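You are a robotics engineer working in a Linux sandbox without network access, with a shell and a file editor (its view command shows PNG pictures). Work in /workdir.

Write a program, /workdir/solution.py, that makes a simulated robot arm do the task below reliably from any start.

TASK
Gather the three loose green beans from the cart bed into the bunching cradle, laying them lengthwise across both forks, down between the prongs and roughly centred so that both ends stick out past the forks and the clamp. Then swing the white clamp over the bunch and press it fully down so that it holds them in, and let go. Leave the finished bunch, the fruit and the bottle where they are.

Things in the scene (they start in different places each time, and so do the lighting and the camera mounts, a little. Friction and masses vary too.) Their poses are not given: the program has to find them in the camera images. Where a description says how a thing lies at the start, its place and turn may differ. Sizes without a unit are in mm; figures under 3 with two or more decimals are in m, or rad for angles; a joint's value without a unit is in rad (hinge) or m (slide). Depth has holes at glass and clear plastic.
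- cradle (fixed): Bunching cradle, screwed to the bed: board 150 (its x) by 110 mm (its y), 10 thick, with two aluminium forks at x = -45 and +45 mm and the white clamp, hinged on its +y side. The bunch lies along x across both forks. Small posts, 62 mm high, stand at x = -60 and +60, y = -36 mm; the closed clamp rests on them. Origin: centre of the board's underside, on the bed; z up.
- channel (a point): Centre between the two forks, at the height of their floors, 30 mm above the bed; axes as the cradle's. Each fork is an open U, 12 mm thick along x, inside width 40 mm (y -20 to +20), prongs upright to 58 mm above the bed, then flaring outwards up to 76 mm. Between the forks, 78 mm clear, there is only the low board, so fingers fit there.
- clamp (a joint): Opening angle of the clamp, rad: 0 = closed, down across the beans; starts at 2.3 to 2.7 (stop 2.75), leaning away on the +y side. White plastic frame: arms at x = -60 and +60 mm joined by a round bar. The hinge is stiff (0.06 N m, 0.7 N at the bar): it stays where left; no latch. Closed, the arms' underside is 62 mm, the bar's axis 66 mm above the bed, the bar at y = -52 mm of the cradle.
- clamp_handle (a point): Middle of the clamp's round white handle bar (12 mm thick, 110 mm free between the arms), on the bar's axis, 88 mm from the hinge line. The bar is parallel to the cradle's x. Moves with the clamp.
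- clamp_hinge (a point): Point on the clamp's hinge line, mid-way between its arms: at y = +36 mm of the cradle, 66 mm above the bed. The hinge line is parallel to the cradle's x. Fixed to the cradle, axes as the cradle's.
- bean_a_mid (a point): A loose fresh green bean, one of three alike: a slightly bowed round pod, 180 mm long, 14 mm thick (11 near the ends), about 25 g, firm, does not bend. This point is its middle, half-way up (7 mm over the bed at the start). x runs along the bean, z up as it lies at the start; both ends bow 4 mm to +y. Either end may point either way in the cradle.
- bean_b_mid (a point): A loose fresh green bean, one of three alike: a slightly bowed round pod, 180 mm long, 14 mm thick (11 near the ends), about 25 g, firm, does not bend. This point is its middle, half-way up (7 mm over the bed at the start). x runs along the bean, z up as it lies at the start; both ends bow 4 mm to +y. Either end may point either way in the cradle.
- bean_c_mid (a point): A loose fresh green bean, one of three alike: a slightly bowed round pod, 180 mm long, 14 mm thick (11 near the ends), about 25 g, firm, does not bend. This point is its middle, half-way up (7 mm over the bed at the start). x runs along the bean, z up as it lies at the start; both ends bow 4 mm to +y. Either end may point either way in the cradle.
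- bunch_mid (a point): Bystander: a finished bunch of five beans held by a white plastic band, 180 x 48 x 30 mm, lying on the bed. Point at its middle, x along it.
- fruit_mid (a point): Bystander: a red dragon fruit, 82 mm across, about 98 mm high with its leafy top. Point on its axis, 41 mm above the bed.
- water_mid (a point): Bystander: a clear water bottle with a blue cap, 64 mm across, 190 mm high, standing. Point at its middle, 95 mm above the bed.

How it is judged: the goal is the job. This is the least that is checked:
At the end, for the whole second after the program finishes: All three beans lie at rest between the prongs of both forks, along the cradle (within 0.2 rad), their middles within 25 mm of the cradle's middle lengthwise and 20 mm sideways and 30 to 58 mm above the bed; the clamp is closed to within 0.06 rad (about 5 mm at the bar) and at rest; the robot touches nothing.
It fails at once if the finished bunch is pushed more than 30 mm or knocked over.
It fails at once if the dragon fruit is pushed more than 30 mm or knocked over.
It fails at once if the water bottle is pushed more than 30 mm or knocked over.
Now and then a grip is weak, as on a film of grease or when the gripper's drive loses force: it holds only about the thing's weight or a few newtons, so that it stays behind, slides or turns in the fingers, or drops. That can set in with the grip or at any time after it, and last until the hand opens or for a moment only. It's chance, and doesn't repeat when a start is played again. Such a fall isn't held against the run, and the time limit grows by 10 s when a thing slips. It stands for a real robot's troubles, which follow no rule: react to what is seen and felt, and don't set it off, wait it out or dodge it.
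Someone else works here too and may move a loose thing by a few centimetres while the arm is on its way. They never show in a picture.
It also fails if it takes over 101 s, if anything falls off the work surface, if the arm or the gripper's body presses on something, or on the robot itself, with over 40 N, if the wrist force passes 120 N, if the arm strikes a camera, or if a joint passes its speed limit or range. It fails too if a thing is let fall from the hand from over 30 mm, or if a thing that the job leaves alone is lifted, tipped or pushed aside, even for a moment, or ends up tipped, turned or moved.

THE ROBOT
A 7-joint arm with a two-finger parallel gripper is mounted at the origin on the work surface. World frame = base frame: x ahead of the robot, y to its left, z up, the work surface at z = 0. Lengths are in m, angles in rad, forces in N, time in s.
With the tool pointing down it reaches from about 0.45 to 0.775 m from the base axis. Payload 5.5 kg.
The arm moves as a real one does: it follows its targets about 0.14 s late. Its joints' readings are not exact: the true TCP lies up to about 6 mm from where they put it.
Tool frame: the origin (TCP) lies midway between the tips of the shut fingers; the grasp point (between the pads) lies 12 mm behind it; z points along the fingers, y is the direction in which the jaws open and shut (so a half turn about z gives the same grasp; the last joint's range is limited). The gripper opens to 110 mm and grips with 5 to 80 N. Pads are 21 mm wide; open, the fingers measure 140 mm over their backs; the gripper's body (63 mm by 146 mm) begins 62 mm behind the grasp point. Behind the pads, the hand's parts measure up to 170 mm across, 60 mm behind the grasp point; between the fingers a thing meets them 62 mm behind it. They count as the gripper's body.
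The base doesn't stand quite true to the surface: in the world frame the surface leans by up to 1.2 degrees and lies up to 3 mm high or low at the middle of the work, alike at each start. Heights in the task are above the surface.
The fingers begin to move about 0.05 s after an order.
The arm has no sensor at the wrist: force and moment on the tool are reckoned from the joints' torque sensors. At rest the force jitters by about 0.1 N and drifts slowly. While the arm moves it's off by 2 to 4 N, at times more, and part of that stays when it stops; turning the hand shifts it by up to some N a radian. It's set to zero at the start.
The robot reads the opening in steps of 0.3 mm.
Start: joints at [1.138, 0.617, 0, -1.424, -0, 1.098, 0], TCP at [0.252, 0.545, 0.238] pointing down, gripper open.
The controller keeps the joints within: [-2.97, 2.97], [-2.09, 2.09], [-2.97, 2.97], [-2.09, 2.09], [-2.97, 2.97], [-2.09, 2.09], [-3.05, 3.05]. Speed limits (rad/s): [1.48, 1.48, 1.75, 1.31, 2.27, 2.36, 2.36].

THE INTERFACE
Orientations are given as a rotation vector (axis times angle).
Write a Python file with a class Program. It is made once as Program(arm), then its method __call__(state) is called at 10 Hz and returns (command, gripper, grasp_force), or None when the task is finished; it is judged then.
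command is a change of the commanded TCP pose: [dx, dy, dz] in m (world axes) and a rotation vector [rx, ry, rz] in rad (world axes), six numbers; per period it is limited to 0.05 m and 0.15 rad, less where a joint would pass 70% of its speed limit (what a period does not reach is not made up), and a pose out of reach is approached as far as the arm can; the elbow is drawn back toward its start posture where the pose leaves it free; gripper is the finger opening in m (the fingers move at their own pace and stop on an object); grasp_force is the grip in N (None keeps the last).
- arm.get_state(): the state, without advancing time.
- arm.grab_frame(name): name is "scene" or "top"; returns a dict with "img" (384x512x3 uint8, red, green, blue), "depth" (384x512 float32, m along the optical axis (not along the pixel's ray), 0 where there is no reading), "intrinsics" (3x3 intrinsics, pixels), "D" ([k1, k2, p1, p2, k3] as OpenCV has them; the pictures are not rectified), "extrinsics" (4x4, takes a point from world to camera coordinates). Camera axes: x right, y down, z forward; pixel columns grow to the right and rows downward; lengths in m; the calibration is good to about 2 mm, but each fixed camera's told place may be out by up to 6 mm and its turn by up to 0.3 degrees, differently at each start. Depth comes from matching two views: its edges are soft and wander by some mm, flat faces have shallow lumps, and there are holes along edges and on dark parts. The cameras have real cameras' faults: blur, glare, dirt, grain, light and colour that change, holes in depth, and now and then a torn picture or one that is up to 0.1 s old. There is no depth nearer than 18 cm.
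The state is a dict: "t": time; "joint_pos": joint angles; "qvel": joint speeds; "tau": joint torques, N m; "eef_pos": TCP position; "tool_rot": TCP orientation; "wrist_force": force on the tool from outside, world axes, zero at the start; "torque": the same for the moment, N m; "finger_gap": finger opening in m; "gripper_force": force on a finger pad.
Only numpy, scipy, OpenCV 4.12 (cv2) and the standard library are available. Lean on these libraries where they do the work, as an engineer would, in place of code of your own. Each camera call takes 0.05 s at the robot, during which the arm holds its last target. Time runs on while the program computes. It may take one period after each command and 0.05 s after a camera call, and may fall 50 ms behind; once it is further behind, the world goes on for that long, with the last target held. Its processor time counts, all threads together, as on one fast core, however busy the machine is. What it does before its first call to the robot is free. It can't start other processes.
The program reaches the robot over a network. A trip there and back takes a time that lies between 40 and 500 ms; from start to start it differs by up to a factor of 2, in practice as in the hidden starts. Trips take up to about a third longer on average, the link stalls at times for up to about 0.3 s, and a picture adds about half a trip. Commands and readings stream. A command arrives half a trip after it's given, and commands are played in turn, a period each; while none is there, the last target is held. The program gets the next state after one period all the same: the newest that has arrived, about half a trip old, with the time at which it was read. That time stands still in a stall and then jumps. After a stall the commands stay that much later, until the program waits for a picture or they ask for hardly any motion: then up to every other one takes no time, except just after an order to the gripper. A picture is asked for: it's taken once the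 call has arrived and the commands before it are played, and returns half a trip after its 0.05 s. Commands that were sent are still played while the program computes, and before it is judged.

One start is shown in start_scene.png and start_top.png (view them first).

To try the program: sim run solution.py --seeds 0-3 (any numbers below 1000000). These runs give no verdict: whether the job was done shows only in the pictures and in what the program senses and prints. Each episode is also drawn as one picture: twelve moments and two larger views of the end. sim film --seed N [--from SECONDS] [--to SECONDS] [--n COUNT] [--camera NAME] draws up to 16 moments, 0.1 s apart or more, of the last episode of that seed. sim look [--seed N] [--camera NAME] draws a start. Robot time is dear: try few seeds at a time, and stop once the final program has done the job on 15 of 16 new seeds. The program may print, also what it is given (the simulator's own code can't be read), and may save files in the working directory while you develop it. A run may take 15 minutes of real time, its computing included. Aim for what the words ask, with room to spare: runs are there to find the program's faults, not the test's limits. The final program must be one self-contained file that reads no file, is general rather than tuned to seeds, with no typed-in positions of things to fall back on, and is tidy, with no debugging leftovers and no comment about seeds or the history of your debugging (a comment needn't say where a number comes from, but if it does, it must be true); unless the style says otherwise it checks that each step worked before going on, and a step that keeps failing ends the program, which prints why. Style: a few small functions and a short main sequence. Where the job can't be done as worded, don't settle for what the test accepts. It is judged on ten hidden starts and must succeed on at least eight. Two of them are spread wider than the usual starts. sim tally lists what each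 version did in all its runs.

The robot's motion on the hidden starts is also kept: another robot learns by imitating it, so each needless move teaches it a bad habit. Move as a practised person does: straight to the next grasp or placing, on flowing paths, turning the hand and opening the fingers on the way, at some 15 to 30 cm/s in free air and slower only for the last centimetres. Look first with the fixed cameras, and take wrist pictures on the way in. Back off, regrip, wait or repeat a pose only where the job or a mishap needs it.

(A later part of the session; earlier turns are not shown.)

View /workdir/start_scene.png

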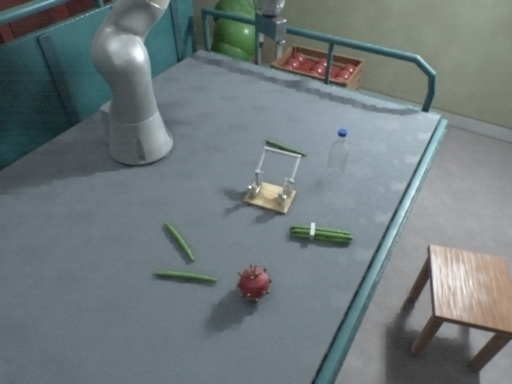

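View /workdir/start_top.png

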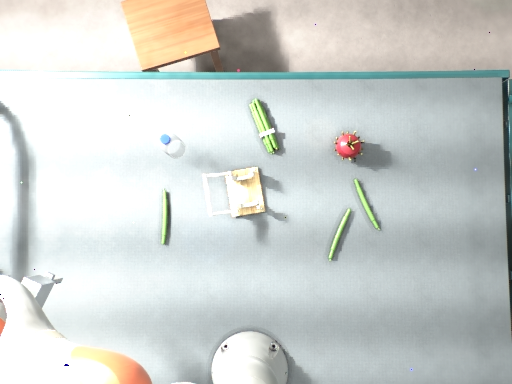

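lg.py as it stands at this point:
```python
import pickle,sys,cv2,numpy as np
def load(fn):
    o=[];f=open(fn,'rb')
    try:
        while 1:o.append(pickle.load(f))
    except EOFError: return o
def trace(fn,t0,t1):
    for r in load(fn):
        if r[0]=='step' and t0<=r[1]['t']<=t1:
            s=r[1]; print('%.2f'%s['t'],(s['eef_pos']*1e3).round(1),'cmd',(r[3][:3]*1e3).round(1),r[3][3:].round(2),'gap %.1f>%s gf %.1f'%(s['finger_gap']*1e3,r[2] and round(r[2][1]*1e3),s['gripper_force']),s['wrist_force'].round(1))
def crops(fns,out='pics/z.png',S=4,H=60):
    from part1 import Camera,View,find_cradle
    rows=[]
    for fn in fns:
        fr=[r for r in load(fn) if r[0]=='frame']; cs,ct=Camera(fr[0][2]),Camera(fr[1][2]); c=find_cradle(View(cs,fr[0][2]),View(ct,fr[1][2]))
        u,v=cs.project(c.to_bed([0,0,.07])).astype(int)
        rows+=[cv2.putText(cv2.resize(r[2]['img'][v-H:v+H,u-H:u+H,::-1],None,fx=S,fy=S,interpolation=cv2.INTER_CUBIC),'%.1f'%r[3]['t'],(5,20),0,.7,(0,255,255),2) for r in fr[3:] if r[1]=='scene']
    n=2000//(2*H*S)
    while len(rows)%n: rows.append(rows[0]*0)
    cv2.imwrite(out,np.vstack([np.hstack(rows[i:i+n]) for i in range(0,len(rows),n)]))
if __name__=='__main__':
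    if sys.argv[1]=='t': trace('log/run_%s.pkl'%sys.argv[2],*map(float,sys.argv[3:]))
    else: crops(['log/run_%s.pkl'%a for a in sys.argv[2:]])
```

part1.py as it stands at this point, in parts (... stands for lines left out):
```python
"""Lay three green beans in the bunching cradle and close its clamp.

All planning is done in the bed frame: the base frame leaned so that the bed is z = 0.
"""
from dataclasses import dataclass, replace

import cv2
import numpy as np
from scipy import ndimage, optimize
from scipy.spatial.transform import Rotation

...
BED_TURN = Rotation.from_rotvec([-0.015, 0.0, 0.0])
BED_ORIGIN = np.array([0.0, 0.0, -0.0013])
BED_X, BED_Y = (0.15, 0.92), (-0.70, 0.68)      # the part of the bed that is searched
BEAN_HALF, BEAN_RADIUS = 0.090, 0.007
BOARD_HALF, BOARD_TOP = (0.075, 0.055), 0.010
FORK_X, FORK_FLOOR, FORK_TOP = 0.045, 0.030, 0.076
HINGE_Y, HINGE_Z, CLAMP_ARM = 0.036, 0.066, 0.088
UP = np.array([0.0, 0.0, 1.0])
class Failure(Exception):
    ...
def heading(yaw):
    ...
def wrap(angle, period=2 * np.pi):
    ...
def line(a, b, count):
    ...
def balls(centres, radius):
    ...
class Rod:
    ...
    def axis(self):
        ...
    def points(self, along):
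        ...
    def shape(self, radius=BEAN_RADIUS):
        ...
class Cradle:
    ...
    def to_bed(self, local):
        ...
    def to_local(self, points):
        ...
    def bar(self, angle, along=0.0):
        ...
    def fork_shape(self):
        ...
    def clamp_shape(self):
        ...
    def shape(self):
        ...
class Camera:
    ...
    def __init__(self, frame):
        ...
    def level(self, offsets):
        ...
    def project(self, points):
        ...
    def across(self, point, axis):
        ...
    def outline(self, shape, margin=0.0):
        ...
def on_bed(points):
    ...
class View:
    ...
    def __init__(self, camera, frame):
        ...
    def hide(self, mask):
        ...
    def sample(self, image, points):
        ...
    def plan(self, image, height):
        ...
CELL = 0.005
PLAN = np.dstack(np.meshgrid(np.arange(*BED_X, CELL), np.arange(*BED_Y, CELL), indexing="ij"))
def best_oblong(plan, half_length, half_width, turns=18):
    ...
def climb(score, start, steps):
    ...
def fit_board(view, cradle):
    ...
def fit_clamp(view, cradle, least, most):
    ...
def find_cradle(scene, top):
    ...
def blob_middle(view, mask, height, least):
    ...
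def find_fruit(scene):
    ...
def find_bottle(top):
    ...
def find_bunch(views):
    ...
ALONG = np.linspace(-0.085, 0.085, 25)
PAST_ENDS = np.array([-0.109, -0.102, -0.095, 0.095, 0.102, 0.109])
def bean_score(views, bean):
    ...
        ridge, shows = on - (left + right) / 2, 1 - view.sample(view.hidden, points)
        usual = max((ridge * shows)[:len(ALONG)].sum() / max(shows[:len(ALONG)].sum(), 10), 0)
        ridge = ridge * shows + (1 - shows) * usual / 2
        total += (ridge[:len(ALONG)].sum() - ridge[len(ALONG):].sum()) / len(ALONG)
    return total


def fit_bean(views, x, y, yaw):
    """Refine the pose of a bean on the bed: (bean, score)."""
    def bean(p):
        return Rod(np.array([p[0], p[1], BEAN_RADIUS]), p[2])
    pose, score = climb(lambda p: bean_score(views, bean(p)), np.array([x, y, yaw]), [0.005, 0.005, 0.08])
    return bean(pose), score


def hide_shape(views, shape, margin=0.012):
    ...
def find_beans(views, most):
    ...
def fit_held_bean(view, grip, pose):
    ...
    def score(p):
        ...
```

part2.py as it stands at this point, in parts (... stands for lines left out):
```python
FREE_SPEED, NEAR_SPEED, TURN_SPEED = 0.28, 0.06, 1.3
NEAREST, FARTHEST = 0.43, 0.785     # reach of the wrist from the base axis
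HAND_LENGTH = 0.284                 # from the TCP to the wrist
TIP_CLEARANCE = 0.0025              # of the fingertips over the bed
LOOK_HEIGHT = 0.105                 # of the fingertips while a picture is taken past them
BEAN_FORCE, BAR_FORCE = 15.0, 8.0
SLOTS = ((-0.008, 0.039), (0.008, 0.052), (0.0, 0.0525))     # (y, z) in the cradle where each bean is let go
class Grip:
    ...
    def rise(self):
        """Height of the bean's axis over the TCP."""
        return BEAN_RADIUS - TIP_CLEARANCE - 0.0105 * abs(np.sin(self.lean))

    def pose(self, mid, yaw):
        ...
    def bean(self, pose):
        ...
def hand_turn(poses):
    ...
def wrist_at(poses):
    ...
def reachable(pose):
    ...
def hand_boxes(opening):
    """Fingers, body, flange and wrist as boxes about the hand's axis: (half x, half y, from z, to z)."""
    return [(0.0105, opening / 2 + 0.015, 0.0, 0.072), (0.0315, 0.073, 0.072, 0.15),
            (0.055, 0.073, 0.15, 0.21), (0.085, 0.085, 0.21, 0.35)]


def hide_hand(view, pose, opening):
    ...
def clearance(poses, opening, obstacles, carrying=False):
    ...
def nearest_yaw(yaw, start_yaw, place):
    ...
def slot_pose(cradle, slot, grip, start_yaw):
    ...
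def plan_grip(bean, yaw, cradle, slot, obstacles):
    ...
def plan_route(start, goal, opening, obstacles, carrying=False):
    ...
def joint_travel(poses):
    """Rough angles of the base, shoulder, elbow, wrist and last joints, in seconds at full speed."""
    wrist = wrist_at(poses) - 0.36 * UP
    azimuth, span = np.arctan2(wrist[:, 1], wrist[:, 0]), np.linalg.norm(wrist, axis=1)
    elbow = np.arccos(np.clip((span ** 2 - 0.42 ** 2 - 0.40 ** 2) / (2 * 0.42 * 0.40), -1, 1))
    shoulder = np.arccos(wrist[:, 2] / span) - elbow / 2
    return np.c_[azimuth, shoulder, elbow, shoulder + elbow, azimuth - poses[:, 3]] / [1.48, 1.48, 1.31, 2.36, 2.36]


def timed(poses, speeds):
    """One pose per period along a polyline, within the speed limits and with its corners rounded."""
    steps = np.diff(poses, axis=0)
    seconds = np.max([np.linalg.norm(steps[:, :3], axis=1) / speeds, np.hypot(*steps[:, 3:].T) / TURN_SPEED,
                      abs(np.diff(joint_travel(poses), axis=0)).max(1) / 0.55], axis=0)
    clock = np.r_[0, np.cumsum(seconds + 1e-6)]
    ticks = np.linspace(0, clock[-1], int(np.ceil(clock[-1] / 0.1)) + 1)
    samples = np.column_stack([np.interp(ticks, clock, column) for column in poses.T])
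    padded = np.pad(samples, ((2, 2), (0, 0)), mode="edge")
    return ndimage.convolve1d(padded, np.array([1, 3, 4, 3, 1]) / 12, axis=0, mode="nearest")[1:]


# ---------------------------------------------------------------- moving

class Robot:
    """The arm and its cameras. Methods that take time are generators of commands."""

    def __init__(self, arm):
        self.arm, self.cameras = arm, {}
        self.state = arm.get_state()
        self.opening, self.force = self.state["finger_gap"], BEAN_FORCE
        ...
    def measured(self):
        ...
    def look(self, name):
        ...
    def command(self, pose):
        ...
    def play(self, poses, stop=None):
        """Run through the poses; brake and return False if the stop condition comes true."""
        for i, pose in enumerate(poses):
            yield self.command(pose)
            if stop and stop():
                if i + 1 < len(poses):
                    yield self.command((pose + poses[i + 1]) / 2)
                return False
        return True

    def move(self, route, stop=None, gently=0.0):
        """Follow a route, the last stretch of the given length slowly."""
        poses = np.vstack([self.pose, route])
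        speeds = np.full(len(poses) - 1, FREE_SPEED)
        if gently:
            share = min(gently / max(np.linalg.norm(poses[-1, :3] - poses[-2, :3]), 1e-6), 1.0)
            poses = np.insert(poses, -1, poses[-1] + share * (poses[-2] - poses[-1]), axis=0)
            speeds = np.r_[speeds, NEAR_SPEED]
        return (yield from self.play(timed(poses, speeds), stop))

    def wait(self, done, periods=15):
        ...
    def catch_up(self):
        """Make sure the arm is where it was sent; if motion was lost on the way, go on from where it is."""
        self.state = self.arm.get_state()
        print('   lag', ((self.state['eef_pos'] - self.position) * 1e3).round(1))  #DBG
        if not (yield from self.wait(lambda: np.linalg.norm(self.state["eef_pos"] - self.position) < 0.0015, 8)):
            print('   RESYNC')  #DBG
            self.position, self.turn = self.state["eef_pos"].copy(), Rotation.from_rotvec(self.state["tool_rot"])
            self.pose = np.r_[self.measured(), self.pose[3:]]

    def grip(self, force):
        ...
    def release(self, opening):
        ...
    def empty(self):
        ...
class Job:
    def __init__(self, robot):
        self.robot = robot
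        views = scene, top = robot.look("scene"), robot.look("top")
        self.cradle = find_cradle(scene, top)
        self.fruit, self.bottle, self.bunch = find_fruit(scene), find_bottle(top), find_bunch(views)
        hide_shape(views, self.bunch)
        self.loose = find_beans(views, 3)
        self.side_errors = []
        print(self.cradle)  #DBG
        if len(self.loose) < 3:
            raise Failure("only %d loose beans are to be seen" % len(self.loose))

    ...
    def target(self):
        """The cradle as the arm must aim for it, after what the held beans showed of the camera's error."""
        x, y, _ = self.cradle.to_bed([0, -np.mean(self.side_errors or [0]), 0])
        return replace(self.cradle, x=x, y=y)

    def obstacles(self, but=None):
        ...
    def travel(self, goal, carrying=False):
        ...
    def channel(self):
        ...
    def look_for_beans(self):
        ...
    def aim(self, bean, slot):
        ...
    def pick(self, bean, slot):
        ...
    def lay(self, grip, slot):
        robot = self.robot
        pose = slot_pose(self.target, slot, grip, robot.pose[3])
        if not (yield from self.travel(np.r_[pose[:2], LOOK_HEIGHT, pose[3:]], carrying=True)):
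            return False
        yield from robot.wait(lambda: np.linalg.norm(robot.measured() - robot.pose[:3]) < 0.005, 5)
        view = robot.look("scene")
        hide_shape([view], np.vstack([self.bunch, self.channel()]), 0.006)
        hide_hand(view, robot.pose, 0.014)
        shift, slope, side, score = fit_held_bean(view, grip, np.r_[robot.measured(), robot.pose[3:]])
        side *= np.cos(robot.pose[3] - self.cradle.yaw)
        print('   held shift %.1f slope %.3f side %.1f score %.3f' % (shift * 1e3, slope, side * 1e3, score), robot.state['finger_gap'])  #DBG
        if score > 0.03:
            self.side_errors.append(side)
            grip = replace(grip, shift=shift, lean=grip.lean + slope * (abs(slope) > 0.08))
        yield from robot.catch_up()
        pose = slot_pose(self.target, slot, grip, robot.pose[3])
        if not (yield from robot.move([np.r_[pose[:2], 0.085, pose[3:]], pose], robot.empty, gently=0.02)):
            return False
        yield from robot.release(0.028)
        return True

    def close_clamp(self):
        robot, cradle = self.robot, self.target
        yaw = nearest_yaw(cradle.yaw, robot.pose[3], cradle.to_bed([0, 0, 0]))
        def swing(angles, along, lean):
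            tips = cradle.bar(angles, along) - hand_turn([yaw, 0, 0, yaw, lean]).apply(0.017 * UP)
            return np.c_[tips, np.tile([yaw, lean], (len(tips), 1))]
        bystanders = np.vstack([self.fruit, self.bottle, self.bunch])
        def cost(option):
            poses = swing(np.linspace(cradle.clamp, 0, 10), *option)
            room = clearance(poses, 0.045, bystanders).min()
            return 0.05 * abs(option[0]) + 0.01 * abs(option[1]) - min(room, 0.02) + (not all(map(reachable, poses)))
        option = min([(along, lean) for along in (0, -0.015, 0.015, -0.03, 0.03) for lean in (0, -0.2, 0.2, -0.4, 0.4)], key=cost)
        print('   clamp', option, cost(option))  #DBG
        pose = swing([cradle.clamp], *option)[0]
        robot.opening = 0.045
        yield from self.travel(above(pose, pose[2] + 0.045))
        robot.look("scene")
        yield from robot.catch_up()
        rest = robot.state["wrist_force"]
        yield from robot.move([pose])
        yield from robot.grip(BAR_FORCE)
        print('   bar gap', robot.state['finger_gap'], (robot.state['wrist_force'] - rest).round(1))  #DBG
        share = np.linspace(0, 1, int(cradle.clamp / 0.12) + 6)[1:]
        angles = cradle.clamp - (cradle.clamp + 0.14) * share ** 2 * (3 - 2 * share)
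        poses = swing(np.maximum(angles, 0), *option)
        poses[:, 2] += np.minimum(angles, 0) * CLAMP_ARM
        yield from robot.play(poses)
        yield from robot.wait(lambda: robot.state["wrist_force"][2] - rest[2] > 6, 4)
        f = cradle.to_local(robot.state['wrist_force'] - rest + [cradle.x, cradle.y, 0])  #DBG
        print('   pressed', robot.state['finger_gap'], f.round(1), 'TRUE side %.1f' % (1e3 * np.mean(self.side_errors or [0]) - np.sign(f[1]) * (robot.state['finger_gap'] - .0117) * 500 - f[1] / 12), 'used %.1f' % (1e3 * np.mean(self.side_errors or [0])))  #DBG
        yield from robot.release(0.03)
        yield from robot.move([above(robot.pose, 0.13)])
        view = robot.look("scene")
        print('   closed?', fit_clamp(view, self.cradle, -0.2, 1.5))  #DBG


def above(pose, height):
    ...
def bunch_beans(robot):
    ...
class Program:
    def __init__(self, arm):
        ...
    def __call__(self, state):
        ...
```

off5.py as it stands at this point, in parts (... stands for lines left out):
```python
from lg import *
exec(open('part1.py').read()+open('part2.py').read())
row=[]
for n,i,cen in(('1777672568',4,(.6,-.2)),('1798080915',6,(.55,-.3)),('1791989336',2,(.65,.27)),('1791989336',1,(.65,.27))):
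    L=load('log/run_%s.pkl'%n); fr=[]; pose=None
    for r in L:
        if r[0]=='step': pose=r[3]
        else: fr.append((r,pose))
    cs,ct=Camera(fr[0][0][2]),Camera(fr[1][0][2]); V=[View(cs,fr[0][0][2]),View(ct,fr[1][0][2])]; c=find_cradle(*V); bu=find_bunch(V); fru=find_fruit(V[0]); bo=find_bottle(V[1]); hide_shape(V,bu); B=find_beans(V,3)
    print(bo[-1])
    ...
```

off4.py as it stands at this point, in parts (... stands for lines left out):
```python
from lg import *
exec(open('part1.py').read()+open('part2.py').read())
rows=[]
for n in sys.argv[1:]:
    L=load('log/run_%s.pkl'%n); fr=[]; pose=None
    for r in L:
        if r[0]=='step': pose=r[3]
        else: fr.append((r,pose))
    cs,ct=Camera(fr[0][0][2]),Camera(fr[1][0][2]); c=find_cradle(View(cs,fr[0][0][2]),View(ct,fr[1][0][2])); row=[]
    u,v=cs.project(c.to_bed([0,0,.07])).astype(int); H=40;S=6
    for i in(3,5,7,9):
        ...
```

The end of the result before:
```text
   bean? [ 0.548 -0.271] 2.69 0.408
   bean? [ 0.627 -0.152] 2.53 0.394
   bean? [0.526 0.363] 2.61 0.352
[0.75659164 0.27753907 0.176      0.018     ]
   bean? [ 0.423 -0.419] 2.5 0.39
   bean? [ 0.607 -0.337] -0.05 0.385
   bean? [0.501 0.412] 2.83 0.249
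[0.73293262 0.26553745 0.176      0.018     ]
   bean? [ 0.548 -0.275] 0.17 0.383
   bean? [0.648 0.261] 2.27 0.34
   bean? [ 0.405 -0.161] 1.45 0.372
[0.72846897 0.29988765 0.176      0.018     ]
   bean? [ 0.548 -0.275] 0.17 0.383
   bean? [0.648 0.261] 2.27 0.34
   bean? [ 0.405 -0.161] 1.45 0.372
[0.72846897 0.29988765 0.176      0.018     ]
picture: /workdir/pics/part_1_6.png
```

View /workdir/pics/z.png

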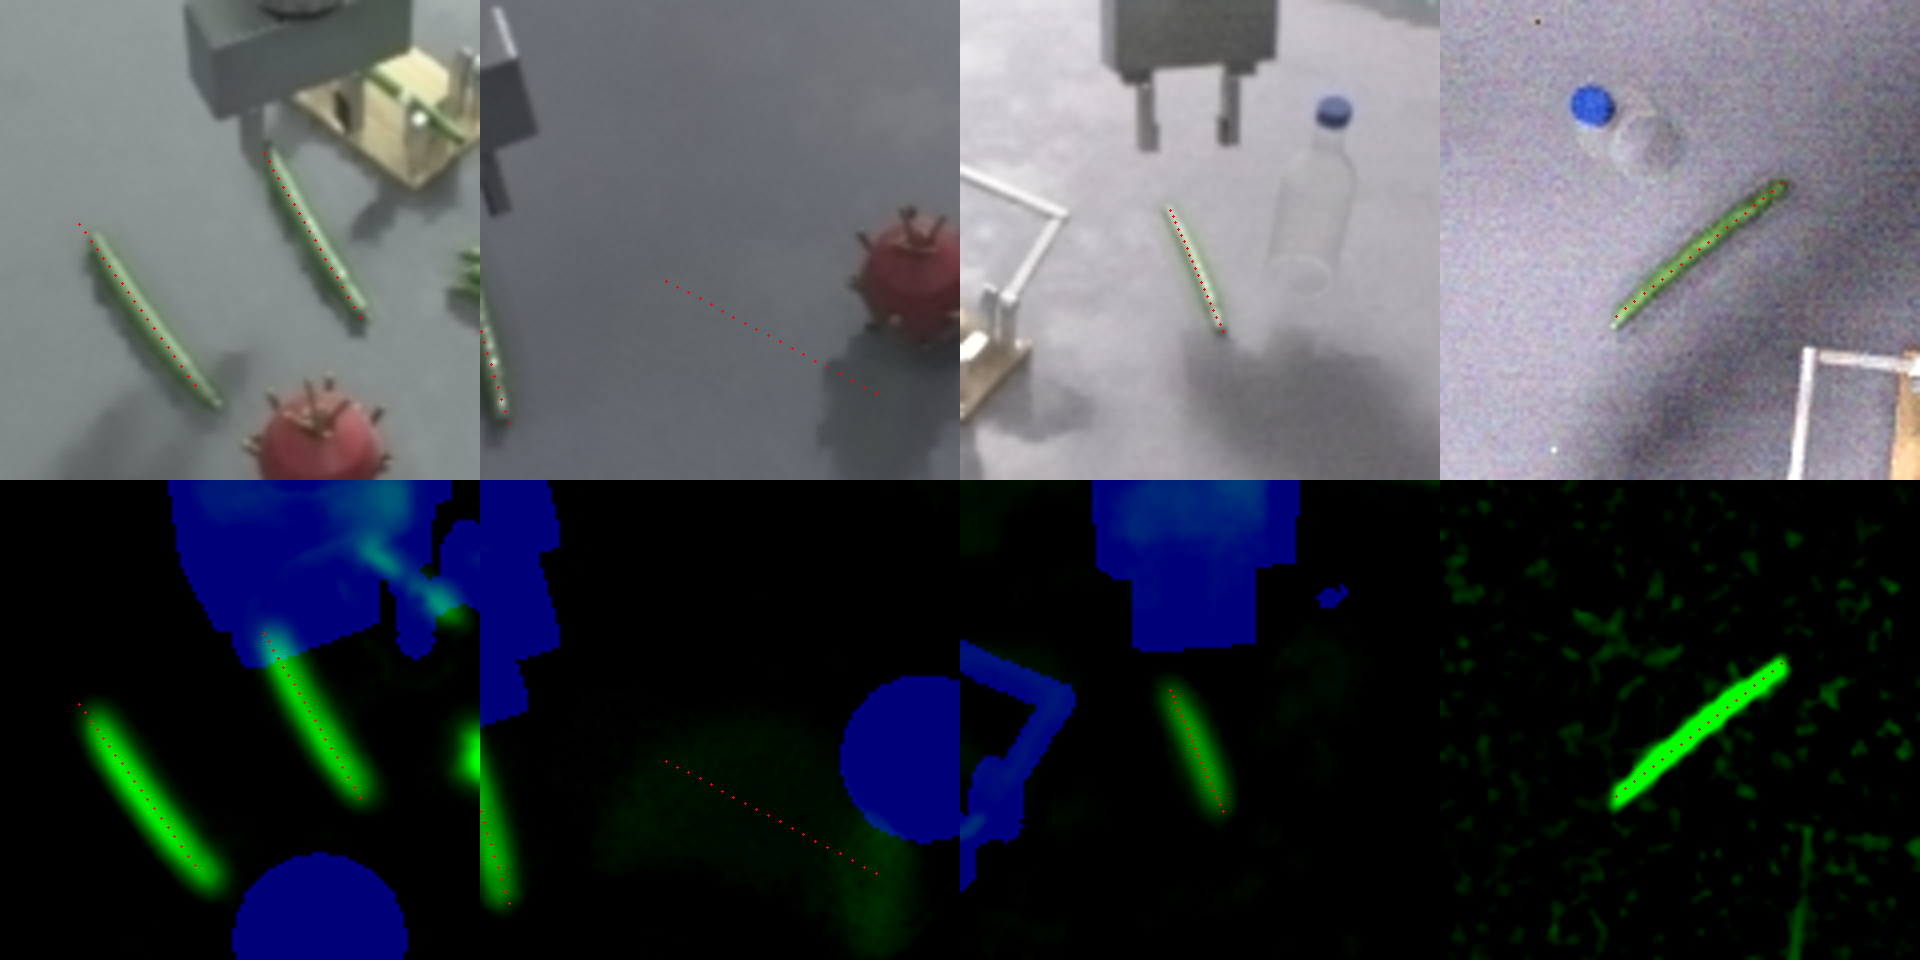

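```bash
cd /workdir; python3 - <<'E'
s=open('part1.py').read()
a=s.index("def fit_bean")
s=s[:a]+'''def fit_bean(views, guess, raised=False):
    """Refine a bean's pose, its height and slope too if it may lie on something: (bean, score)."""
    def moved(along, side, turn, lift=0.0, slope=0.0):
        mid = guess.mid + along * guess.axis + side * heading(guess.yaw + np.pi / 2) + lift * UP
        return Rod(mid, guess.yaw + turn, guess.slope + slope)

    def score(change):
        return bean_score(views, moved(*change))

    steps = np.array([0.008, 0.003, 0.05] + [0.005, 0.06] * raised)
    change, _ = climb(score, 0 * steps, steps)
    slides = [np.r_[change[0] + slide, change[1:]] for slide in np.linspace(-0.05, 0.05, 21)]
    change, best = climb(score, max(slides, key=score), steps / 2)
    return moved(*change), best


def hide_shape(views, shape, margin=0.012):
    for view in views:
        view.hide(view.camera.outline(shape, margin))


def find_beans(views, most, least_score=0.018):
    """Up to that many beans that lie on the bed, clearest first."""
    beans = []
    for _ in range(most):
        x, y, yaw = best_oblong(sum(view.plan(view.green, BEAN_RADIUS) for view in views), BEAN_HALF, BEAN_RADIUS)
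        bean, score = fit_bean(views, Rod(np.array([x, y, BEAN_RADIUS]), yaw))
        print('   bean?', bean.mid[:2].round(3), round(bean.yaw, 2), round(score, 3))  #DBG
        if score < least_score:
            break
        beans.append(bean)
        hide_shape(views, bean.shape())
    return beans


def find_fallen_bean(scene, top):
    """A bean at any height and slope, from both cameras, or None."""
    views, eye = [scene, top], top.camera.place
    x, y, yaw = best_oblong(top.plan(top.green, 0.04), BEAN_HALF, BEAN_RADIUS)
    flat, _ = fit_bean([top], Rod(np.array([x, y, 0.04]), yaw))
    guesses = [Rod(eye + (flat.mid - eye) * (eye[2] - z) / (eye[2] - 0.04), flat.yaw, slope)
               for z in np.arange(BEAN_RADIUS, 0.13, 0.006) for slope in np.linspace(-0.8, 0.8, 17)
               if z > BEAN_HALF * abs(np.sin(slope))]
    bean, _ = fit_bean(views, max(guesses, key=lambda guess: bean_score([scene], guess)), raised=True)
    print('   fallen?', bean, [round(bean_score([view], bean), 3) for view in views])  #DBG
    if min(bean_score([view], bean) for view in views) < 0.015:
        return None
    if bean.mid[2] < 0.013:
        return Rod(np.r_[bean.mid[:2], BEAN_RADIUS], bean.yaw)
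    return replace(bean, mid=bean.mid + 0.002 * UP)       # errs towards not pressing on what is below


def fit_held_bean(view, grip, pose):
    """How the bean in the fingers appears: (grip, sideways error of the picture, score)."""
    def held(p):
        return replace(grip, shift=p[0], lean=grip.lean + p[1])

    def score(p):
        bean = held(p).bean(pose)
        bean.mid += p[2] * heading(pose[3] + np.pi / 2)
        return bean_score([view], bean) - 0.03 * min(abs(p[1]), 0.3)

    starts = [np.array([grip.shift, slope, side]) for slope in np.linspace(-1.2, 1.2, 17) for side in (-0.008, 0, 0.008)]
    found, best = climb(score, max(starts, key=score), [0.008, 0.05, 0.003])
    return held(found), found[2], best
'''
open('part1.py','w').write(s)
E
cat > part2.py <<'E'


# ---------------------------------------------------------------- planning
# A hand pose is (x, y, z, yaw, lean): the TCP, the heading square to the jaws, the tilt towards that heading.

FREE_SPEED, NEAR_SPEED, TURN_SPEED = 0.28, 0.06, 1.3
NEAREST, FARTHEST = 0.415, 0.79     # reach of the wrist from the base axis
HAND_LENGTH = 0.284                 # from the TCP to the wrist
TIP_CLEARANCE = 0.0025              # of the fingertips over the bed
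LOOK_HEIGHT = 0.115                 # of the fingertips while a picture is taken past them
ROOM, ROUTE_ROOM = 0.008, 0.025     # kept between the hand and other things, at a grasp and on the way
BEAN_FORCE, BAR_FORCE = 15.0, 8.0
BAR_DEPTH = 0.017                   # of the bar behind the fingertips; it rolls along the pads as it swings
# (y, z) in the cradle where each bean is let go: the fingertips must stay above the beans already there.
SLOTS = ((-0.007, 0.039), (0.008, 0.052), (0.0, 0.053))


@dataclass
class Grip:
    """How a bean is held: how far from its middle, the hand's lean when it is level, the opening before."""
    shift: float = 0.0
    lean: float = 0.0
    opening: float = 0.06

    @property
    def rise(self):
        """Height of the bean's axis over the TCP."""
        return BEAN_RADIUS - TIP_CLEARANCE - 0.0105 * abs(np.sin(self.lean))

    def pose(self, bean):
        return np.r_[bean.points([self.shift])[0] - self.rise * UP, bean.yaw, self.lean - bean.slope]

    def bean(self, pose):
        bean = Rod(pose[:3] + self.rise * UP, pose[3], self.lean - pose[4])
        return replace(bean, mid=bean.points([-self.shift])[0])


def hand_turn(poses):
    return Rotation.from_euler("ZY", np.asarray(poses)[..., 3:5])


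def wrist_at(poses):
    return poses[..., :3] + hand_turn(poses).apply(HAND_LENGTH * UP)


def reachable(pose):
    return NEAREST - 0.005 < np.hypot(*wrist_at(pose)[:2]) < FARTHEST


def above(pose, height):
    """The pose drawn back along the fingers until the TCP is at least at that height."""
    back = hand_turn(pose).apply(UP)
    return np.r_[pose[:3] + back * max(height - pose[2], 0) / back[2], pose[3:]]


def hand_boxes(opening):
    """Fingers, body, flange and wrist as boxes about the hand's axis: (half x, half y, from z, to z)."""
    return [(0.0105, opening / 2 + 0.015, 0.0, 0.072), (0.0315, 0.073, 0.072, 0.15),
            (0.055, 0.073, 0.15, 0.21), (0.085, 0.085, 0.21, 0.35)]


def hide_hand(view, pose, opening):
    mask = np.zeros(view.green.shape, np.uint8)
    for half_x, half_y, low, high in hand_boxes(opening):
        corners = [[x, y, z] for x in (-half_x, half_x) for y in (-half_y, half_y) for z in (low, high)]
        pixels = view.camera.project(pose[:3] + hand_turn(pose).apply(corners))
        cv2.fillConvexPoly(mask, cv2.convexHull(pixels.round().astype(np.int32)), 1)
    view.hide(cv2.dilate(mask, np.ones((3, 3), np.uint8)) > 0)


def box_room(poses, boxes, obstacles):
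    """Least distance from the obstacles to the boxes, and to the space behind them, at each pose."""
    poses = np.atleast_2d(poses)
    local = (obstacles[:, :3] - poses[:, None, :3]) @ hand_turn(poses).as_matrix()
    x, y, z = abs(local[..., 0]), abs(local[..., 1]), local[..., 2]
    squares = [np.maximum(x - half_x, 0) ** 2 + np.maximum(y - half_y, 0) ** 2 + np.maximum(low - z, 0) ** 2
               for half_x, half_y, low, _ in boxes]
    return (np.sqrt(np.min(squares, axis=0)) - obstacles[:, 3]).min(1)


def hand_room(poses, opening, obstacles, grip=None):
    """Room round the hand at each pose, and round the level bean in it if a grip is given."""
    room = box_room(poses, hand_boxes(opening), obstacles)
    if grip:
        level = np.atleast_2d(poses) * [1, 1, 1, 1, 0]
        level[:, :2] -= grip.shift * np.c_[np.cos(level[:, 3]), np.sin(level[:, 3])]
        room = np.minimum(room, box_room(level, [(BEAN_HALF, 0.01, grip.rise - BEAN_RADIUS, 0)], obstacles))
    return room


def facing(bean, start_yaw):
    """The same bean headed the way that is nearest to a heading, of those the last joint allows."""
    yaws = start_yaw + wrap(bean.yaw - start_yaw, np.pi) + np.array([0, -np.pi, np.pi])
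    barred = abs(yaws - np.arctan2(bean.mid[1], bean.mid[0])) > 2.7
    yaw = yaws[np.argmin(abs(yaws - start_yaw) + 10 * barred)]
    return Rod(bean.mid, yaw, bean.slope * np.sign(np.cos(yaw - bean.yaw)))


def slot_pose(cradle, slot, grip, start_yaw):
    return grip.pose(facing(Rod(cradle.to_bed([0.0, *SLOTS[slot]]), cradle.yaw), start_yaw))


def best_grip(bean, obstacles, shifts, leans, suits=lambda grip: True):
    """The plainest suitable grip that leaves the hand room, or None."""
    options = []
    for opening in (0.06, 0.045, 0.032):
        grips = [Grip(shift, lean, opening) for shift in shifts for lean in leans]
        rooms = hand_room([grip.pose(bean) for grip in grips], opening, obstacles)
        options += [(0.15 * abs(grip.shift) + 0.012 * abs(grip.lean) - 0.2 * opening - min(room, 2 * ROOM), grip)
                    for grip, room in zip(grips, rooms) if room > ROOM]
    options.sort(key=lambda option: option[0])
    return next((grip for _, grip in options if reachable(grip.pose(bean)) and suits(grip)), None)


def plan_slide(bean, grip, obstacles):
    """The shortest low route that takes a hemmed-in bean to where it can be gripped plainly, or None."""
    height = 0.012 + (BEAN_RADIUS if bean.mid[2] < 0.01 else max(bean.mid[2], FORK_TOP + BEAN_RADIUS))
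    lifted = Rod(np.r_[bean.mid[:2], height], bean.yaw)
    low = obstacles[obstacles[:, 2] - obstacles[:, 3] < height + BEAN_RADIUS]
    for distance in np.arange(0.04, 0.25, 0.02):
        for way in bean.yaw + np.arange(12) * np.pi / 6:
            spot = Rod(np.r_[bean.mid[:2] + distance * heading(way)[:2], BEAN_RADIUS], bean.yaw)
            plain, down = Grip().pose(spot), grip.pose(spot)
            if not (reachable(plain) and reachable(down) and hand_room(plain, 0.06, obstacles, Grip())[0] > 2.5 * ROOM):
                continue
            route = line(grip.pose(lifted), down + [0, 0, height - BEAN_RADIUS, 0, 0], 9)
            rooms = np.minimum(hand_room(route, 0.03, obstacles), hand_room(route, 0.03, low, grip))
            if rooms.min() > min(rooms[0] - 0.001, ROOM) and hand_room(down, 0.03, obstacles)[0] > ROOM:
                return np.vstack([route, down])
    return None


def plan_route(start, goal, opening, obstacles, grip=None):
    """Poses from start to goal: straight as seen from above, on as low an arch as clears the obstacles."""
    route = line(start, goal, 17)
    rooms = hand_room(route, opening, obstacles, grip)
    if np.linalg.norm(goal[:2] - start[:2]) < 0.1 and min(start[2], goal[2]) > 0.04 \
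            and rooms.min() > min(rooms[0], rooms[-1], ROUTE_ROOM) - 0.002:
        return goal[None]
    route[1:-1, :2] *= np.maximum((NEAREST + 0.015) / np.hypot(*wrist_at(route)[1:-1, :2].T), 1)[:, None]
    levels = np.arange(0.045, 0.26, 0.01)
    trials = np.repeat(route[:, None], len(levels), axis=1)
    trials[..., 2] = levels
    blocked = hand_room(trials.reshape(-1, 5), opening, obstacles, grip).reshape(len(route), -1) < ROUTE_ROOM
    needed = np.where(blocked, levels + 0.01, levels[0]).max(1)
    needed[[0, -1]] = np.maximum(needed[[0, -1]], [start[2], goal[2]])
    route[:, 2] = needed
    for i, j in itertools.combinations(range(len(route)), 2):
        route[i:j + 1, 2] = np.maximum(route[i:j + 1, 2], np.linspace(needed[i], needed[j], j - i + 1))
    return np.vstack([route, goal])


def swing_poses(cradle, angles, yaw, along, lean):
    """Hand poses that hold the clamp's bar at these angles; negative angles press straight down."""
    tips = cradle.bar(np.maximum(angles, 0), along) + np.outer(np.minimum(angles, 0) * CLAMP_ARM, UP)
    poses = np.c_[tips, np.tile([yaw, lean], (len(tips), 1))]
    poses[:, :3] -= hand_turn(poses).apply(BAR_DEPTH * UP)
    return poses


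def plan_swing(cradle, yaw, bystanders):
    """Where along the bar to grip, and at what lean, to stay clear of the bystanders: (along, lean)."""
    def cost(option):
        poses = swing_poses(cradle, np.linspace(cradle.clamp, -0.14, 10), yaw, *option)
        room = min(hand_room(poses, 0.045, bystanders).min(), ROOM + hand_room(poses, 0.03, cradle.fork_shape()).min())
        return 0.05 * abs(option[0]) + 0.01 * abs(option[1]) - min(room, 0.02) + (not all(map(reachable, poses)))

    option = min(itertools.product((0, -0.015, 0.015, -0.03, 0.03), (0, -0.2, 0.2, -0.4, 0.4)), key=cost)
    print('   swing', option, cost(option))  #DBG
    if cost(option) > 0.002:
        raise Failure("there is no room for the hand to swing the clamp")
    return option


def joint_travel(poses):
    """Rough angles of the base, shoulder, elbow, wrist and last joints, in seconds at full speed."""
    wrist = wrist_at(poses) - 0.36 * UP
    azimuth, span = np.arctan2(wrist[:, 1], wrist[:, 0]), np.linalg.norm(wrist, axis=1)
    elbow = np.arccos(np.clip((span ** 2 - 0.42 ** 2 - 0.40 ** 2) / (2 * 0.42 * 0.40), -1, 1))
    shoulder = np.arccos(wrist[:, 2] / span) - elbow / 2
    return np.c_[azimuth, shoulder, elbow, shoulder + elbow, azimuth - poses[:, 3]] / [1.48, 1.48, 1.31, 2.36, 2.36]


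def timed(poses, speeds):
    """One pose per period along a polyline, within the speed limits and with its corners rounded."""
    steps = np.diff(poses, axis=0)
    seconds = np.max([np.linalg.norm(steps[:, :3], axis=1) / speeds, np.hypot(*steps[:, 3:].T) / TURN_SPEED,
                      abs(np.diff(joint_travel(poses), axis=0)).max(1) / 0.55], axis=0)
    clock = np.r_[0, np.cumsum(seconds + 1e-6)]
    ticks = np.linspace(0, clock[-1], int(np.ceil(clock[-1] / 0.1)) + 1)
    samples = np.column_stack([np.interp(ticks, clock, column) for column in poses.T])
    padded = np.pad(samples, ((2, 2), (0, 0)), mode="edge")
    return ndimage.convolve1d(padded, np.array([1, 3, 4, 3, 1]) / 12, axis=0, mode="nearest")[1:]


# ---------------------------------------------------------------- moving

class Robot:
    """The arm and its cameras. Methods that take time are generators of commands."""

    def __init__(self, arm):
        self.arm, self.cameras = arm, {}
        self.state = arm.get_state()
        self.opening, self.force = self.state["finger_gap"], BEAN_FORCE
        self.take_bearings()

    def take_bearings(self, yaw_near=0.0):
        """Take the measured pose as the commanded one."""
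        self.position, self.turn = self.state["eef_pos"].copy(), Rotation.from_rotvec(self.state["tool_rot"])
        yaw, lean, _ = (BED_TURN.inv() * self.turn * TOOL_FLIP).as_euler("ZYX")
        self.pose = np.r_[BED_TURN.inv().apply(self.position - BED_ORIGIN), yaw_near + wrap(yaw - yaw_near), lean]

    def look(self, name):
        frame = self.arm.grab_frame(name)
        self.state = self.arm.get_state()
        if name not in self.cameras:
            self.cameras[name] = Camera(frame)
        return View(self.cameras[name], frame)

    def command(self, pose):
        position, turn = BED_TURN.apply(pose[:3]) + BED_ORIGIN, BED_TURN * hand_turn(pose) * TOOL_FLIP
        change = np.r_[position - self.position, (turn * self.turn.inv()).as_rotvec()]
        self.pose, self.position, self.turn = pose, position, turn
        return change, self.opening, self.force

    def play(self, poses, stop=None):
        """Run through the poses; brake and return False if the stop condition comes true."""
        for pose, following in zip(poses, [*poses[1:], poses[-1]]):
            yield self.command(pose)
            if stop and stop():
                yield self.command((pose + following) / 2)
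                return False
        return True

    def move(self, route, stop=None, gently=0.0):
        """Follow a route, the last stretch of the given length slowly."""
        poses = np.vstack([self.pose, route])
        speeds = np.full(len(poses) - 1, FREE_SPEED)
        if gently:
            share = min(gently / max(np.linalg.norm(poses[-1, :3] - poses[-2, :3]), 1e-6), 1.0)
            poses = np.insert(poses, -1, poses[-1] + share * (poses[-2] - poses[-1]), axis=0)
            speeds = np.r_[speeds, NEAR_SPEED]
        return (yield from self.play(timed(poses, speeds), stop))

    def wait(self, done, periods=15):
        for _ in range(periods):
            if done():
                return True
            yield self.command(self.pose)
        return done()

    def arrived(self, within):
        return np.linalg.norm(self.state["eef_pos"] - self.position) < within

    def catch_up(self):
        """Make sure the arm is where it was sent; if motion was lost on the way, go on from where it is."""
        self.state = self.arm.get_state()
        if not (yield from self.wait(lambda: self.arrived(0.002), 10)):
            print('   RESYNC', self.state['eef_pos'] - self.position)  #DBG
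            self.take_bearings(self.pose[3])

    def pressing(self, newtons):
        """A test of whether the hand is pushed up by that much more than now."""
        rest = self.state["wrist_force"][2]
        return lambda: self.state["wrist_force"][2] - rest > newtons

    def grip(self, force, thickest=0.018):
        """Close the fingers; True if they stop on something no thicker than expected."""
        self.opening, self.force = 0.0, force
        yield from self.wait(lambda: self.empty() or (self.state["finger_gap"] < thickest
                                                      and self.state["gripper_force"] > 0.4 * force), 9)
        return not self.empty() and self.state["finger_gap"] < thickest

    def release(self):
        self.opening = max(self.state["finger_gap"] + 0.014, 0.028)
        if not (yield from self.wait(lambda: self.state["finger_gap"] > self.opening - 0.011)):
            raise Failure("the fingers do not open")

    def empty(self):
        return self.state["finger_gap"] < 0.007


# ---------------------------------------------------------------- the job

class Job:
    """What is known of the scene, and the steps of the work."""

    def __init__(self, robot):
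        self.robot = robot
        views = scene, top = robot.look("scene"), robot.look("top")
        self.cradle, self.bunch = find_cradle(scene, top), None
        self.fruit, self.bottle, self.bunch = find_fruit(scene), find_bottle(top), find_bunch(views)
        hide_shape(views, self.bunch)
        self.loose, self.laid, self.side_errors = find_beans(views, 3), 0, []
        self.just_looked = False
        print('  ', self.cradle)  #DBG
        if len(self.loose) < 3:
            raise Failure("only %d loose beans are to be seen" % len(self.loose))

    @property
    def target(self):
        """The cradle as the arm must aim for it, after what the held beans showed of the camera's error."""
        x, y, _ = self.cradle.to_bed([0, -np.median(self.side_errors or [0]), 0])
        return replace(self.cradle, x=x, y=y)

    def bystanders(self):
        return np.vstack([self.fruit, self.bottle, self.bunch])

    def obstacles(self, but=None):
        laid = [Rod(self.cradle.to_bed([0, y, z]), self.cradle.yaw) for y, z in ((-0.009, 0.037), (0.009, 0.037))]
        beans = [bean.shape() for bean in self.loose + laid[:self.laid] if bean is not but]
        return np.vstack([self.cradle.shape(), self.bystanders(), *beans])

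    def route(self, goal, grip=None, but=None):
        return plan_route(self.robot.pose, goal, max(self.robot.opening, 0.03), self.obstacles(but), grip)

    def look_at_bed(self, name="scene"):
        """A picture with all masked that hides a loose bean or could be taken for one."""
        view, cradle = self.robot.look(name), self.cradle
        channel = [line([-0.105, y, z], [0.105, y, z], 22) for y in (-0.013, 0, 0.013) for z in (0.037, 0.05)]
        hide_shape([view], self.bunch)
        hide_shape([view], np.vstack([balls(cradle.to_bed(np.vstack(channel)), 0.009), cradle.fork_shape(),
                                      cradle.clamp_shape(), self.fruit]), 0.005)
        hide_hand(view, self.robot.pose, self.robot.opening)
        view.hide(view.height > 0.16)
        return view

    def update_beans(self):
        """Look again at the loose beans, since someone may have moved one."""
        unseen = list(self.loose)
        for seen in find_beans([self.look_at_bed()], len(unseen)):
            known = min(unseen, key=lambda bean: np.linalg.norm(bean.mid - seen.mid))
            offset = seen.mid - known.mid
            along, aside = abs(offset @ known.axis), abs(np.cross(known.axis, offset)[2])
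            print('   offset along %.0f aside %.0f turn %.2f' % (along * 1e3, aside * 1e3, wrap(seen.yaw - known.yaw, np.pi)))  #DBG
            if np.linalg.norm(offset) < 0.12 and known.mid[2] < 0.01:
                unseen = [bean for bean in unseen if bean is not known]
                if along > 0.012 or aside > 0.006 or abs(wrap(seen.yaw - known.yaw, np.pi)) > 0.08:
                    known.mid, known.yaw = seen.mid, seen.yaw

    def fits_cradle(self, grip, start_yaw):
        pose = slot_pose(self.target, self.laid, grip, start_yaw)
        return (reachable(pose) and hand_room(pose, 0.03, self.bystanders())[0] > ROOM / 2
                and hand_room(pose, 0.028, np.vstack([self.target.fork_shape(), self.target.clamp_shape()]))[0] > 0.004)

    def choose_grip(self, bean):
        """(grip, hand pose, route to draw the bean clear first or None), or None if it cannot be gripped."""
        obstacles = self.obstacles(but=bean)
        bean = facing(bean, self.robot.pose[3])
        overhead = np.vstack([self.cradle.clamp_shape(), self.fruit * [1, 1, 1, 0.7]])
        if bean.mid[2] > 0.01 or box_room(Grip().pose(bean), [(BEAN_HALF, BEAN_RADIUS, 0, 0)], overhead)[0] > 0:
            grip = best_grip(bean, obstacles, (0, -0.01, 0.01, -0.018, 0.018), (0, -0.2, 0.2, -0.4, 0.4),
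                             lambda grip: grip.shift == grip.lean == 0 or self.fits_cradle(grip, bean.yaw))
            if grip:
                return grip, grip.pose(bean), None
        for shifts in ((0, -0.025, 0.025, -0.05, 0.05), (-0.07, 0.07)):
            grip = best_grip(bean, obstacles, shifts, (0, -0.3, 0.3, -0.6, 0.6))
            slide = plan_slide(bean, grip, obstacles) if grip else None
            if slide is not None:
                return grip, grip.pose(bean), slide
        return None

    def next_bean(self):
        """The nearest bean that can go straight to the cradle, else the nearest that can be gripped at all."""
        hemmed_in = None
        for bean in sorted(self.loose, key=lambda bean: np.linalg.norm(bean.mid - self.robot.pose[:3])):
            choice = self.choose_grip(bean)
            if choice and choice[2] is None:
                return bean, choice
            hemmed_in = hemmed_in or (choice and (bean, choice))
        if not hemmed_in:
            raise Failure("there is no room to grip a bean without touching something else")
        return hemmed_in

    def pick(self):
        """Go to a bean, look again from just above it and grip it: (grip, hand pose, slide), None for a miss."""
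        robot = self.robot
        for _ in range(4):
            bean, (grip, pose, slide) = self.next_bean()
            print('  ', grip, pose.round(3), slide if slide is None else slide[-1].round(3))  #DBG
            robot.opening, hover = grip.opening, above(pose, max(LOOK_HEIGHT, pose[2] + 0.04))
            if self.just_looked and np.linalg.norm(hover[:3] - robot.pose[:3]) < 0.09:
                break
            yield from robot.move(self.route(hover))
            self.update_beans()
            self.just_looked = True
        self.just_looked = False
        yield from robot.catch_up()
        self.loose = [other for other in self.loose if other is not bean]
        landed = yield from robot.move([*self.route(above(pose, pose[2] + 0.055)), pose], robot.pressing(20), gently=0.012)
        if landed and (yield from robot.grip(BEAN_FORCE)):
            return grip, pose, slide
        return None

    def check_held_bean(self, grip):
        """See how the bean sits in the fingers over the cradle: the grip to lay it by, None if it won't fit."""
        robot = self.robot
        yield from robot.wait(lambda: robot.arrived(0.012), 5)
        view = robot.look("scene")
        hide_shape([view], self.bunch, 0.006)
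        hide_hand(view, robot.pose, 2 * BEAN_RADIUS)
        seen, side, score = fit_held_bean(view, grip, robot.pose)
        print('   held shift %.1f slope %.3f side %.1f score %.3f' % (seen.shift * 1e3, seen.lean - grip.lean, side * 1e3 * np.cos(robot.pose[3] - self.cradle.yaw), score), robot.state['finger_gap'])  #DBG
        yield from robot.catch_up()
        if score < 0.015 or abs(side) > 0.016:
            return grip
        if abs(seen.lean - grip.lean) < 0.1:
            seen.lean = grip.lean
            self.side_errors.append(side * np.cos(robot.pose[3] - self.cradle.yaw))
        if abs(seen.shift) < 0.012 and seen.lean == 0:
            return seen
        options = [replace(seen, shift=seen.shift + change) for change in (0, -0.005, 0.005, -0.01, 0.01)]
        return next((option for option in options if self.fits_cradle(option, robot.pose[3])), None)

    def set_down(self, grip, route):
        """Put the bean on the bed at the end of the route, to grip it anew."""
        if not (yield from self.robot.move(route, self.robot.empty, gently=0.012)):
            return False
        yield from self.robot.release()
        self.loose.append(grip.bean(route[-1]))
        return True

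    def lay(self, grip, origin):
        """Carry the bean to the cradle and lay it in; False if it is lost on the way."""
        robot = self.robot
        pose = slot_pose(self.target, self.laid, grip, robot.pose[3])
        if not (yield from robot.move(self.route(np.r_[pose[:2], LOOK_HEIGHT, pose[3:]], grip), robot.empty)):
            return False
        seen = yield from self.check_held_bean(grip)
        if robot.empty():
            return False
        if seen is None:
            return (yield from self.set_down(grip, [*self.route(above(origin, 0.1), grip), origin]))
        pose = slot_pose(self.target, self.laid, seen, robot.pose[3])
        if not (yield from robot.move([np.r_[pose[:2], 0.09, pose[3:]], pose], robot.empty, gently=0.02)):
            return False
        yield from robot.release()
        self.laid += 1
        return True

    def find_lost_bean(self):
        """Look for a bean that is neither in the hand nor known to be in the cradle."""
        robot, cradle = self.robot, self.cradle
        yield from robot.release()
        yield from robot.move([above(robot.pose, LOOK_HEIGHT)])
        for bean in find_beans([self.look_for_stray("scene")], 1, 0.025):
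            if np.linalg.norm(cradle.to_local(bean.points(ALONG))[:, :2] - [0, 0.06], axis=1).min() > 0.15:
                self.loose.append(bean)
                self.just_looked = True
                return
        lost_at, azimuth = cradle.to_local(robot.pose[:3]), np.arctan2(cradle.y, cradle.x)
        azimuth += np.copysign(0.6, lost_at[1] - 0.02)
        yield from robot.move(self.route(np.r_[0.55 * heading(azimuth)[:2], 0.2, np.clip(robot.pose[3], azimuth - 2.5, azimuth + 2.5), 0]))
        scene, top = self.look_for_stray("scene"), self.look_for_stray("top")
        fallen = find_fallen_bean(scene, top)
        found = [fallen] if fallen else find_beans([scene], 1, 0.025)
        if found:
            self.loose += found
        elif np.linalg.norm(lost_at[:2]) < 0.15:
            self.laid += 1      # no green outside the channel: it fell in
        else:
            raise Failure("a bean has fallen where it cannot be seen")

    def look_for_stray(self, name):
        view = self.look_at_bed(name)
        for bean in self.loose:
            hide_shape([view], bean.shape())
        return view

    def bring_bean(self):
        """One try at taking a bean to the cradle."""
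        held = yield from self.pick()
        if held:
            grip, origin, slide = held
            held = yield from (self.lay(grip, origin) if slide is None else self.set_down(grip, slide))
        if not held:
            print("A bean was missed or slipped; looking for it.")
            yield from self.find_lost_bean()

    def close_clamp(self):
        """One try at swinging the clamp down; True if it is then closed."""
        robot, cradle = self.robot, self.target
        yaw = facing(Rod(cradle.to_bed([0, 0, 0]), cradle.yaw), robot.pose[3]).yaw
        hold = plan_swing(cradle, yaw, self.bystanders())
        share = np.linspace(0, 1, int(cradle.clamp / 0.12) + 7)
        swing = swing_poses(cradle, cradle.clamp - (cradle.clamp + 0.14) * share ** 2 * (3 - 2 * share), yaw, *hold)
        robot.opening = 0.045
        yield from robot.move(self.route(above(swing[0], swing[0, 2] + 0.05)))
        if find_beans([self.look_at_bed()], 1, 0.025):
            print("A bean is not in the channel.")
            self.laid -= 1
            yield from self.find_lost_bean()
            return False
        yield from robot.catch_up()
        rest = robot.state["wrist_force"]  #DBG
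        pressed = robot.pressing(6)
        yield from robot.move(swing[:1], gently=0.008)
        swung = (yield from robot.grip(BAR_FORCE, 0.032)) and (yield from robot.play(swing[1:], robot.empty))
        felt = swung and (yield from robot.wait(pressed, 4))
        f = cradle.to_local(robot.state['wrist_force'] - rest + [cradle.x, cradle.y, 0])  #DBG
        print('   pressed', felt, robot.state['finger_gap'], f.round(1), 'TRUE side %.1f' % (1e3 * np.median(self.side_errors or [0]) - np.sign(f[1]) * (robot.state['finger_gap'] - .0117) * 500 - f[1] / 12), 'used %.1f' % (1e3 * np.median(self.side_errors or [0])))  #DBG
        yield from robot.release()
        yield from robot.move([above(robot.pose, max(robot.pose[2] + 0.05, 0.14))])
        angle, score = fit_clamp(robot.look("scene"), self.cradle, -0.1, 2.75)
        print('   closed?', angle, score)  #DBG
        self.cradle.clamp = max(angle - 0.09, 0)
        return felt and angle < 0.15


def bunch_beans(robot):
    job = Job(robot)
    for _ in range(10):
        if job.loose:
            yield from job.bring_bean()
        elif (yield from job.close_clamp()):
            print("Done: three beans lie in the cradle and the clamp is closed.")
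            return
    raise Failure("too many tries, with %d beans in the cradle and the clamp not closed" % job.laid)


class Program:
    def __init__(self, arm):
        self.robot = Robot(arm)
        self.commands = bunch_beans(self.robot)

    def __call__(self, state):
        self.robot.state = state
        try:
            return next(self.commands, None)
        except Failure as failure:
            print("Stopped:", failure)
            return None
E
sed -i 's/^from dataclasses/import itertools\nfrom dataclasses/; s/^UP = .*/&\nTOOL_FLIP = Rotation.from_rotvec([0.0, np.pi, 0.0])     # tool z points down the fingers/' part1.py
cat > off6.py <<'E'
from lg import *
import glob,re,time
exec(re.sub(r'.*#DBG\n','',open('part1.py').read()+open('part2.py').read()))
class A:
    def get_state(s): return s.st
    def grab_frame(s,n): return s.q.pop(0)
TRUE={'1777672568':-6.5,'1777706801':-5.3,'1777693675':-6.3,'1791989336':-1.5,'1798080915':-6.9,'1798720393':-3.9}
for n in TRUE:
    L=load('log/run_%s.pkl'%n); fr=[]; pose=None
    for r in L:
        if r[0]=='step': pose=r[3]
        else: fr.append((r,pose))
    a=A(); a.st=fr[0][0][3]; a.q=[fr[0][0][2],fr[1][0][2]]; rb=Robot(a); job=Job(rb); B=list(job.loose); print(n,'true',TRUE[n])
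    t=time.process_time(); print([(lambda c:c and (c[0],c[2] is not None and c[2][-1].round(3)))(job.choose_grip(b)) for b in B],time.process_time()-t)
    for i in(2,4,6):
        r,rb.pose=fr[i]; rb.opening=.06; a.q=[r[2]]; o=[]
        for sb in find_beans([job.look_at_bed()],4-i//2):
            k=min(B,key=lambda b:np.linalg.norm(b.mid-sb.mid)); e=sb.mid-k.mid; o.append('(%.0f %.0f)'%(e@k.axis*1e3,np.cross(k.axis,e)[2]*1e3))
        r,pose=fr[i+1]; v=View(rb.cameras['scene'],r[2]); hide_shape([v],job.bunch,.006); hide_hand(v,pose,.014)
        g,side,sc=fit_held_bean(v,Grip(0,pose[4]),pose)
        print('   shift %5.1f slope %5.2f side %5.1f score %.3f'%(g.shift*1e3,g.lean-pose[4],side*1e3*np.cos(pose[3]-job.cradle.yaw),sc),*o)
    r,rb.pose=fr[8]; a.q=[r[2]]; rb.opening=.045; v=job.look_at_bed(); x,y,yaw=best_oblong(v.plan(v.green,.007),.09,.007); print('   stray',fit_bean([v],Rod(np.array([x,y,.007]),yaw)), 'closed',fit_clamp(View(rb.cameras['scene'],fr[9][0][2]),job.cradle,-.1,2.75))
E
OMP_NUM_THREADS=1 python3 off6.py
```

```text
1777672568 true -6.5
[(Grip(shift=0, lean=0, opening=0.06), False), (Grip(shift=0, lean=0, opening=0.06), False), (Grip(shift=0, lean=0, opening=0.06), False)] 0.007907553000000012
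   shift  -0.9 slope -0.00 side  -4.1 score 0.055 (0 -0) (-2 1) (-0 2)
   shift  12.1 slope  0.00 side  -5.8 score 0.033 (-19 2) (-4 2)
   shift  -1.9 slope  0.00 side  -4.1 score 0.050 (-17 2)
   stray (Rod(mid=array([0.92096546, 0.11778645, 0.007     ]), yaw=np.float64(1.6525328613041061), slope=0.0), np.float64(0.0008861305541358888)) closed (np.float64(0.0999999999999999), np.float32(1.1398394))
1777706801 true -5.3
[(Grip(shift=0, lean=0, opening=0.06), False), (Grip(shift=0, lean=0, opening=0.06), False), (Grip(shift=0, lean=0, opening=0.06), False)] 0.00768818299999996
   shift   5.1 slope  0.00 side  -2.1 score 0.046 (0 -2) (1 -0) (-3 1)
   shift   7.3 slope -0.00 side  -8.0 score 0.045 (25 -4) (-8 -0)
   shift   0.6 slope  0.00 side  -8.4 score 0.039 (28 -5)
   stray (Rod(mid=array([0.77086167, 0.00543835, 0.007     ]), yaw=np.float64(0.0724770468121459), slope=0.0), np.float64(0.0031261127442121506)) closed (np.float64(0.06999999999999992), np.float32(1.144179))
1777693675 true -6.3
[(Grip(shift=0, lean=0, opening=0.06), False), (Grip(shift=0, lean=0, opening=0.06), False), (Grip(shift=0, lean=0, opening=0.06), False)] 0.007505032000000078
   shift  -0.5 slope  0.00 side  -0.3 score 0.058 (-0 0) (-1 -0) (-4 4)
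   shift  -2.1 slope -0.00 side  -1.6 score 0.058 (0 -0) (-5 2)
   shift   7.5 slope  0.00 side  -1.4 score 0.048 (-0 -1)
   stray (Rod(mid=array([0.72890606, 0.41918898, 0.007     ]), yaw=np.float64(1.766441710541207), slope=0.0), np.float64(0.002310947747901082)) closed (np.float64(0.08999999999999989), np.float32(1.0602931))
1791989336 true -1.5
[(Grip(shift=0, lean=0, opening=0.06), False), (Grip(shift=0.025, lean=0.6, opening=0.06), array([0.556, 0.308, 0.008, 2.268, 0.6  ])), (Grip(shift=0, lean=0, opening=0.06), False)] 0.015665526000000263
   shift   7.6 slope -0.00 side   5.1 score 0.028 (-2 0) (-0 -0) (3 -2)
   shift  -1.0 slope  0.00 side   3.1 score 0.027 (1 1) (-2 0)
   shift  -1.3 slope -0.00 side  -0.7 score 0.026 (1 0)
   stray (Rod(mid=array([ 0.81066084, -0.25797311,  0.007     ]), yaw=np.float64(1.3769153475003015), slope=0.0), np.float64(0.005599597468972206)) closed (np.float64(0.0999999999999999), np.float32(1.1122227))
1798080915 true -6.9
[(Grip(shift=0, lean=0, opening=0.06), False), (Grip(shift=-0.01, lean=0, opening=0.06), False), (Grip(shift=0, lean=0, opening=0.06), False)] 0.007995964000000022
   shift   3.0 slope -0.00 side  -2.5 score 0.022 (-4 -0) (3 1) (-1 -3)
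   shift  -4.0 slope  0.00 side  -4.5 score 0.026 (4 1) (-2 -3)
   shift  15.8 slope  0.02 side -13.4 score 0.023 (1 1)
   stray (Rod(mid=array([ 0.71495111, -0.30670592,  0.007     ]), yaw=np.float64(0.9249640299719425), slope=0.0), np.float64(0.011438854970037937)) closed (np.float64(0.0999999999999999), np.float32(1.0788653))
1798720393 true -3.9
[(Grip(shift=0, lean=0, opening=0.06), False), (Grip(shift=0, lean=0, opening=0.06), False), (Grip(shift=0, lean=0, opening=0.06), False)] 0.007254642999999561
   shift  -1.0 slope  0.00 side  -2.6 score 0.059 (-1 1) (2 2) (1 -2)
   shift  -1.3 slope  0.01 side  -2.2 score 0.055 (-1 1) (-20 -4)
   shift  -1.7 slope  0.00 side  -5.3 score 0.055 (1 1)
   stray (Rod(mid=array([ 0.44465065, -0.37423557,  0.007     ]), yaw=np.float64(0.8819849770903666), slope=0.0), np.float64(0.0020160283893346786)) closed (np.float64(0.0799999999999999), np.float32(1.1214653))
```

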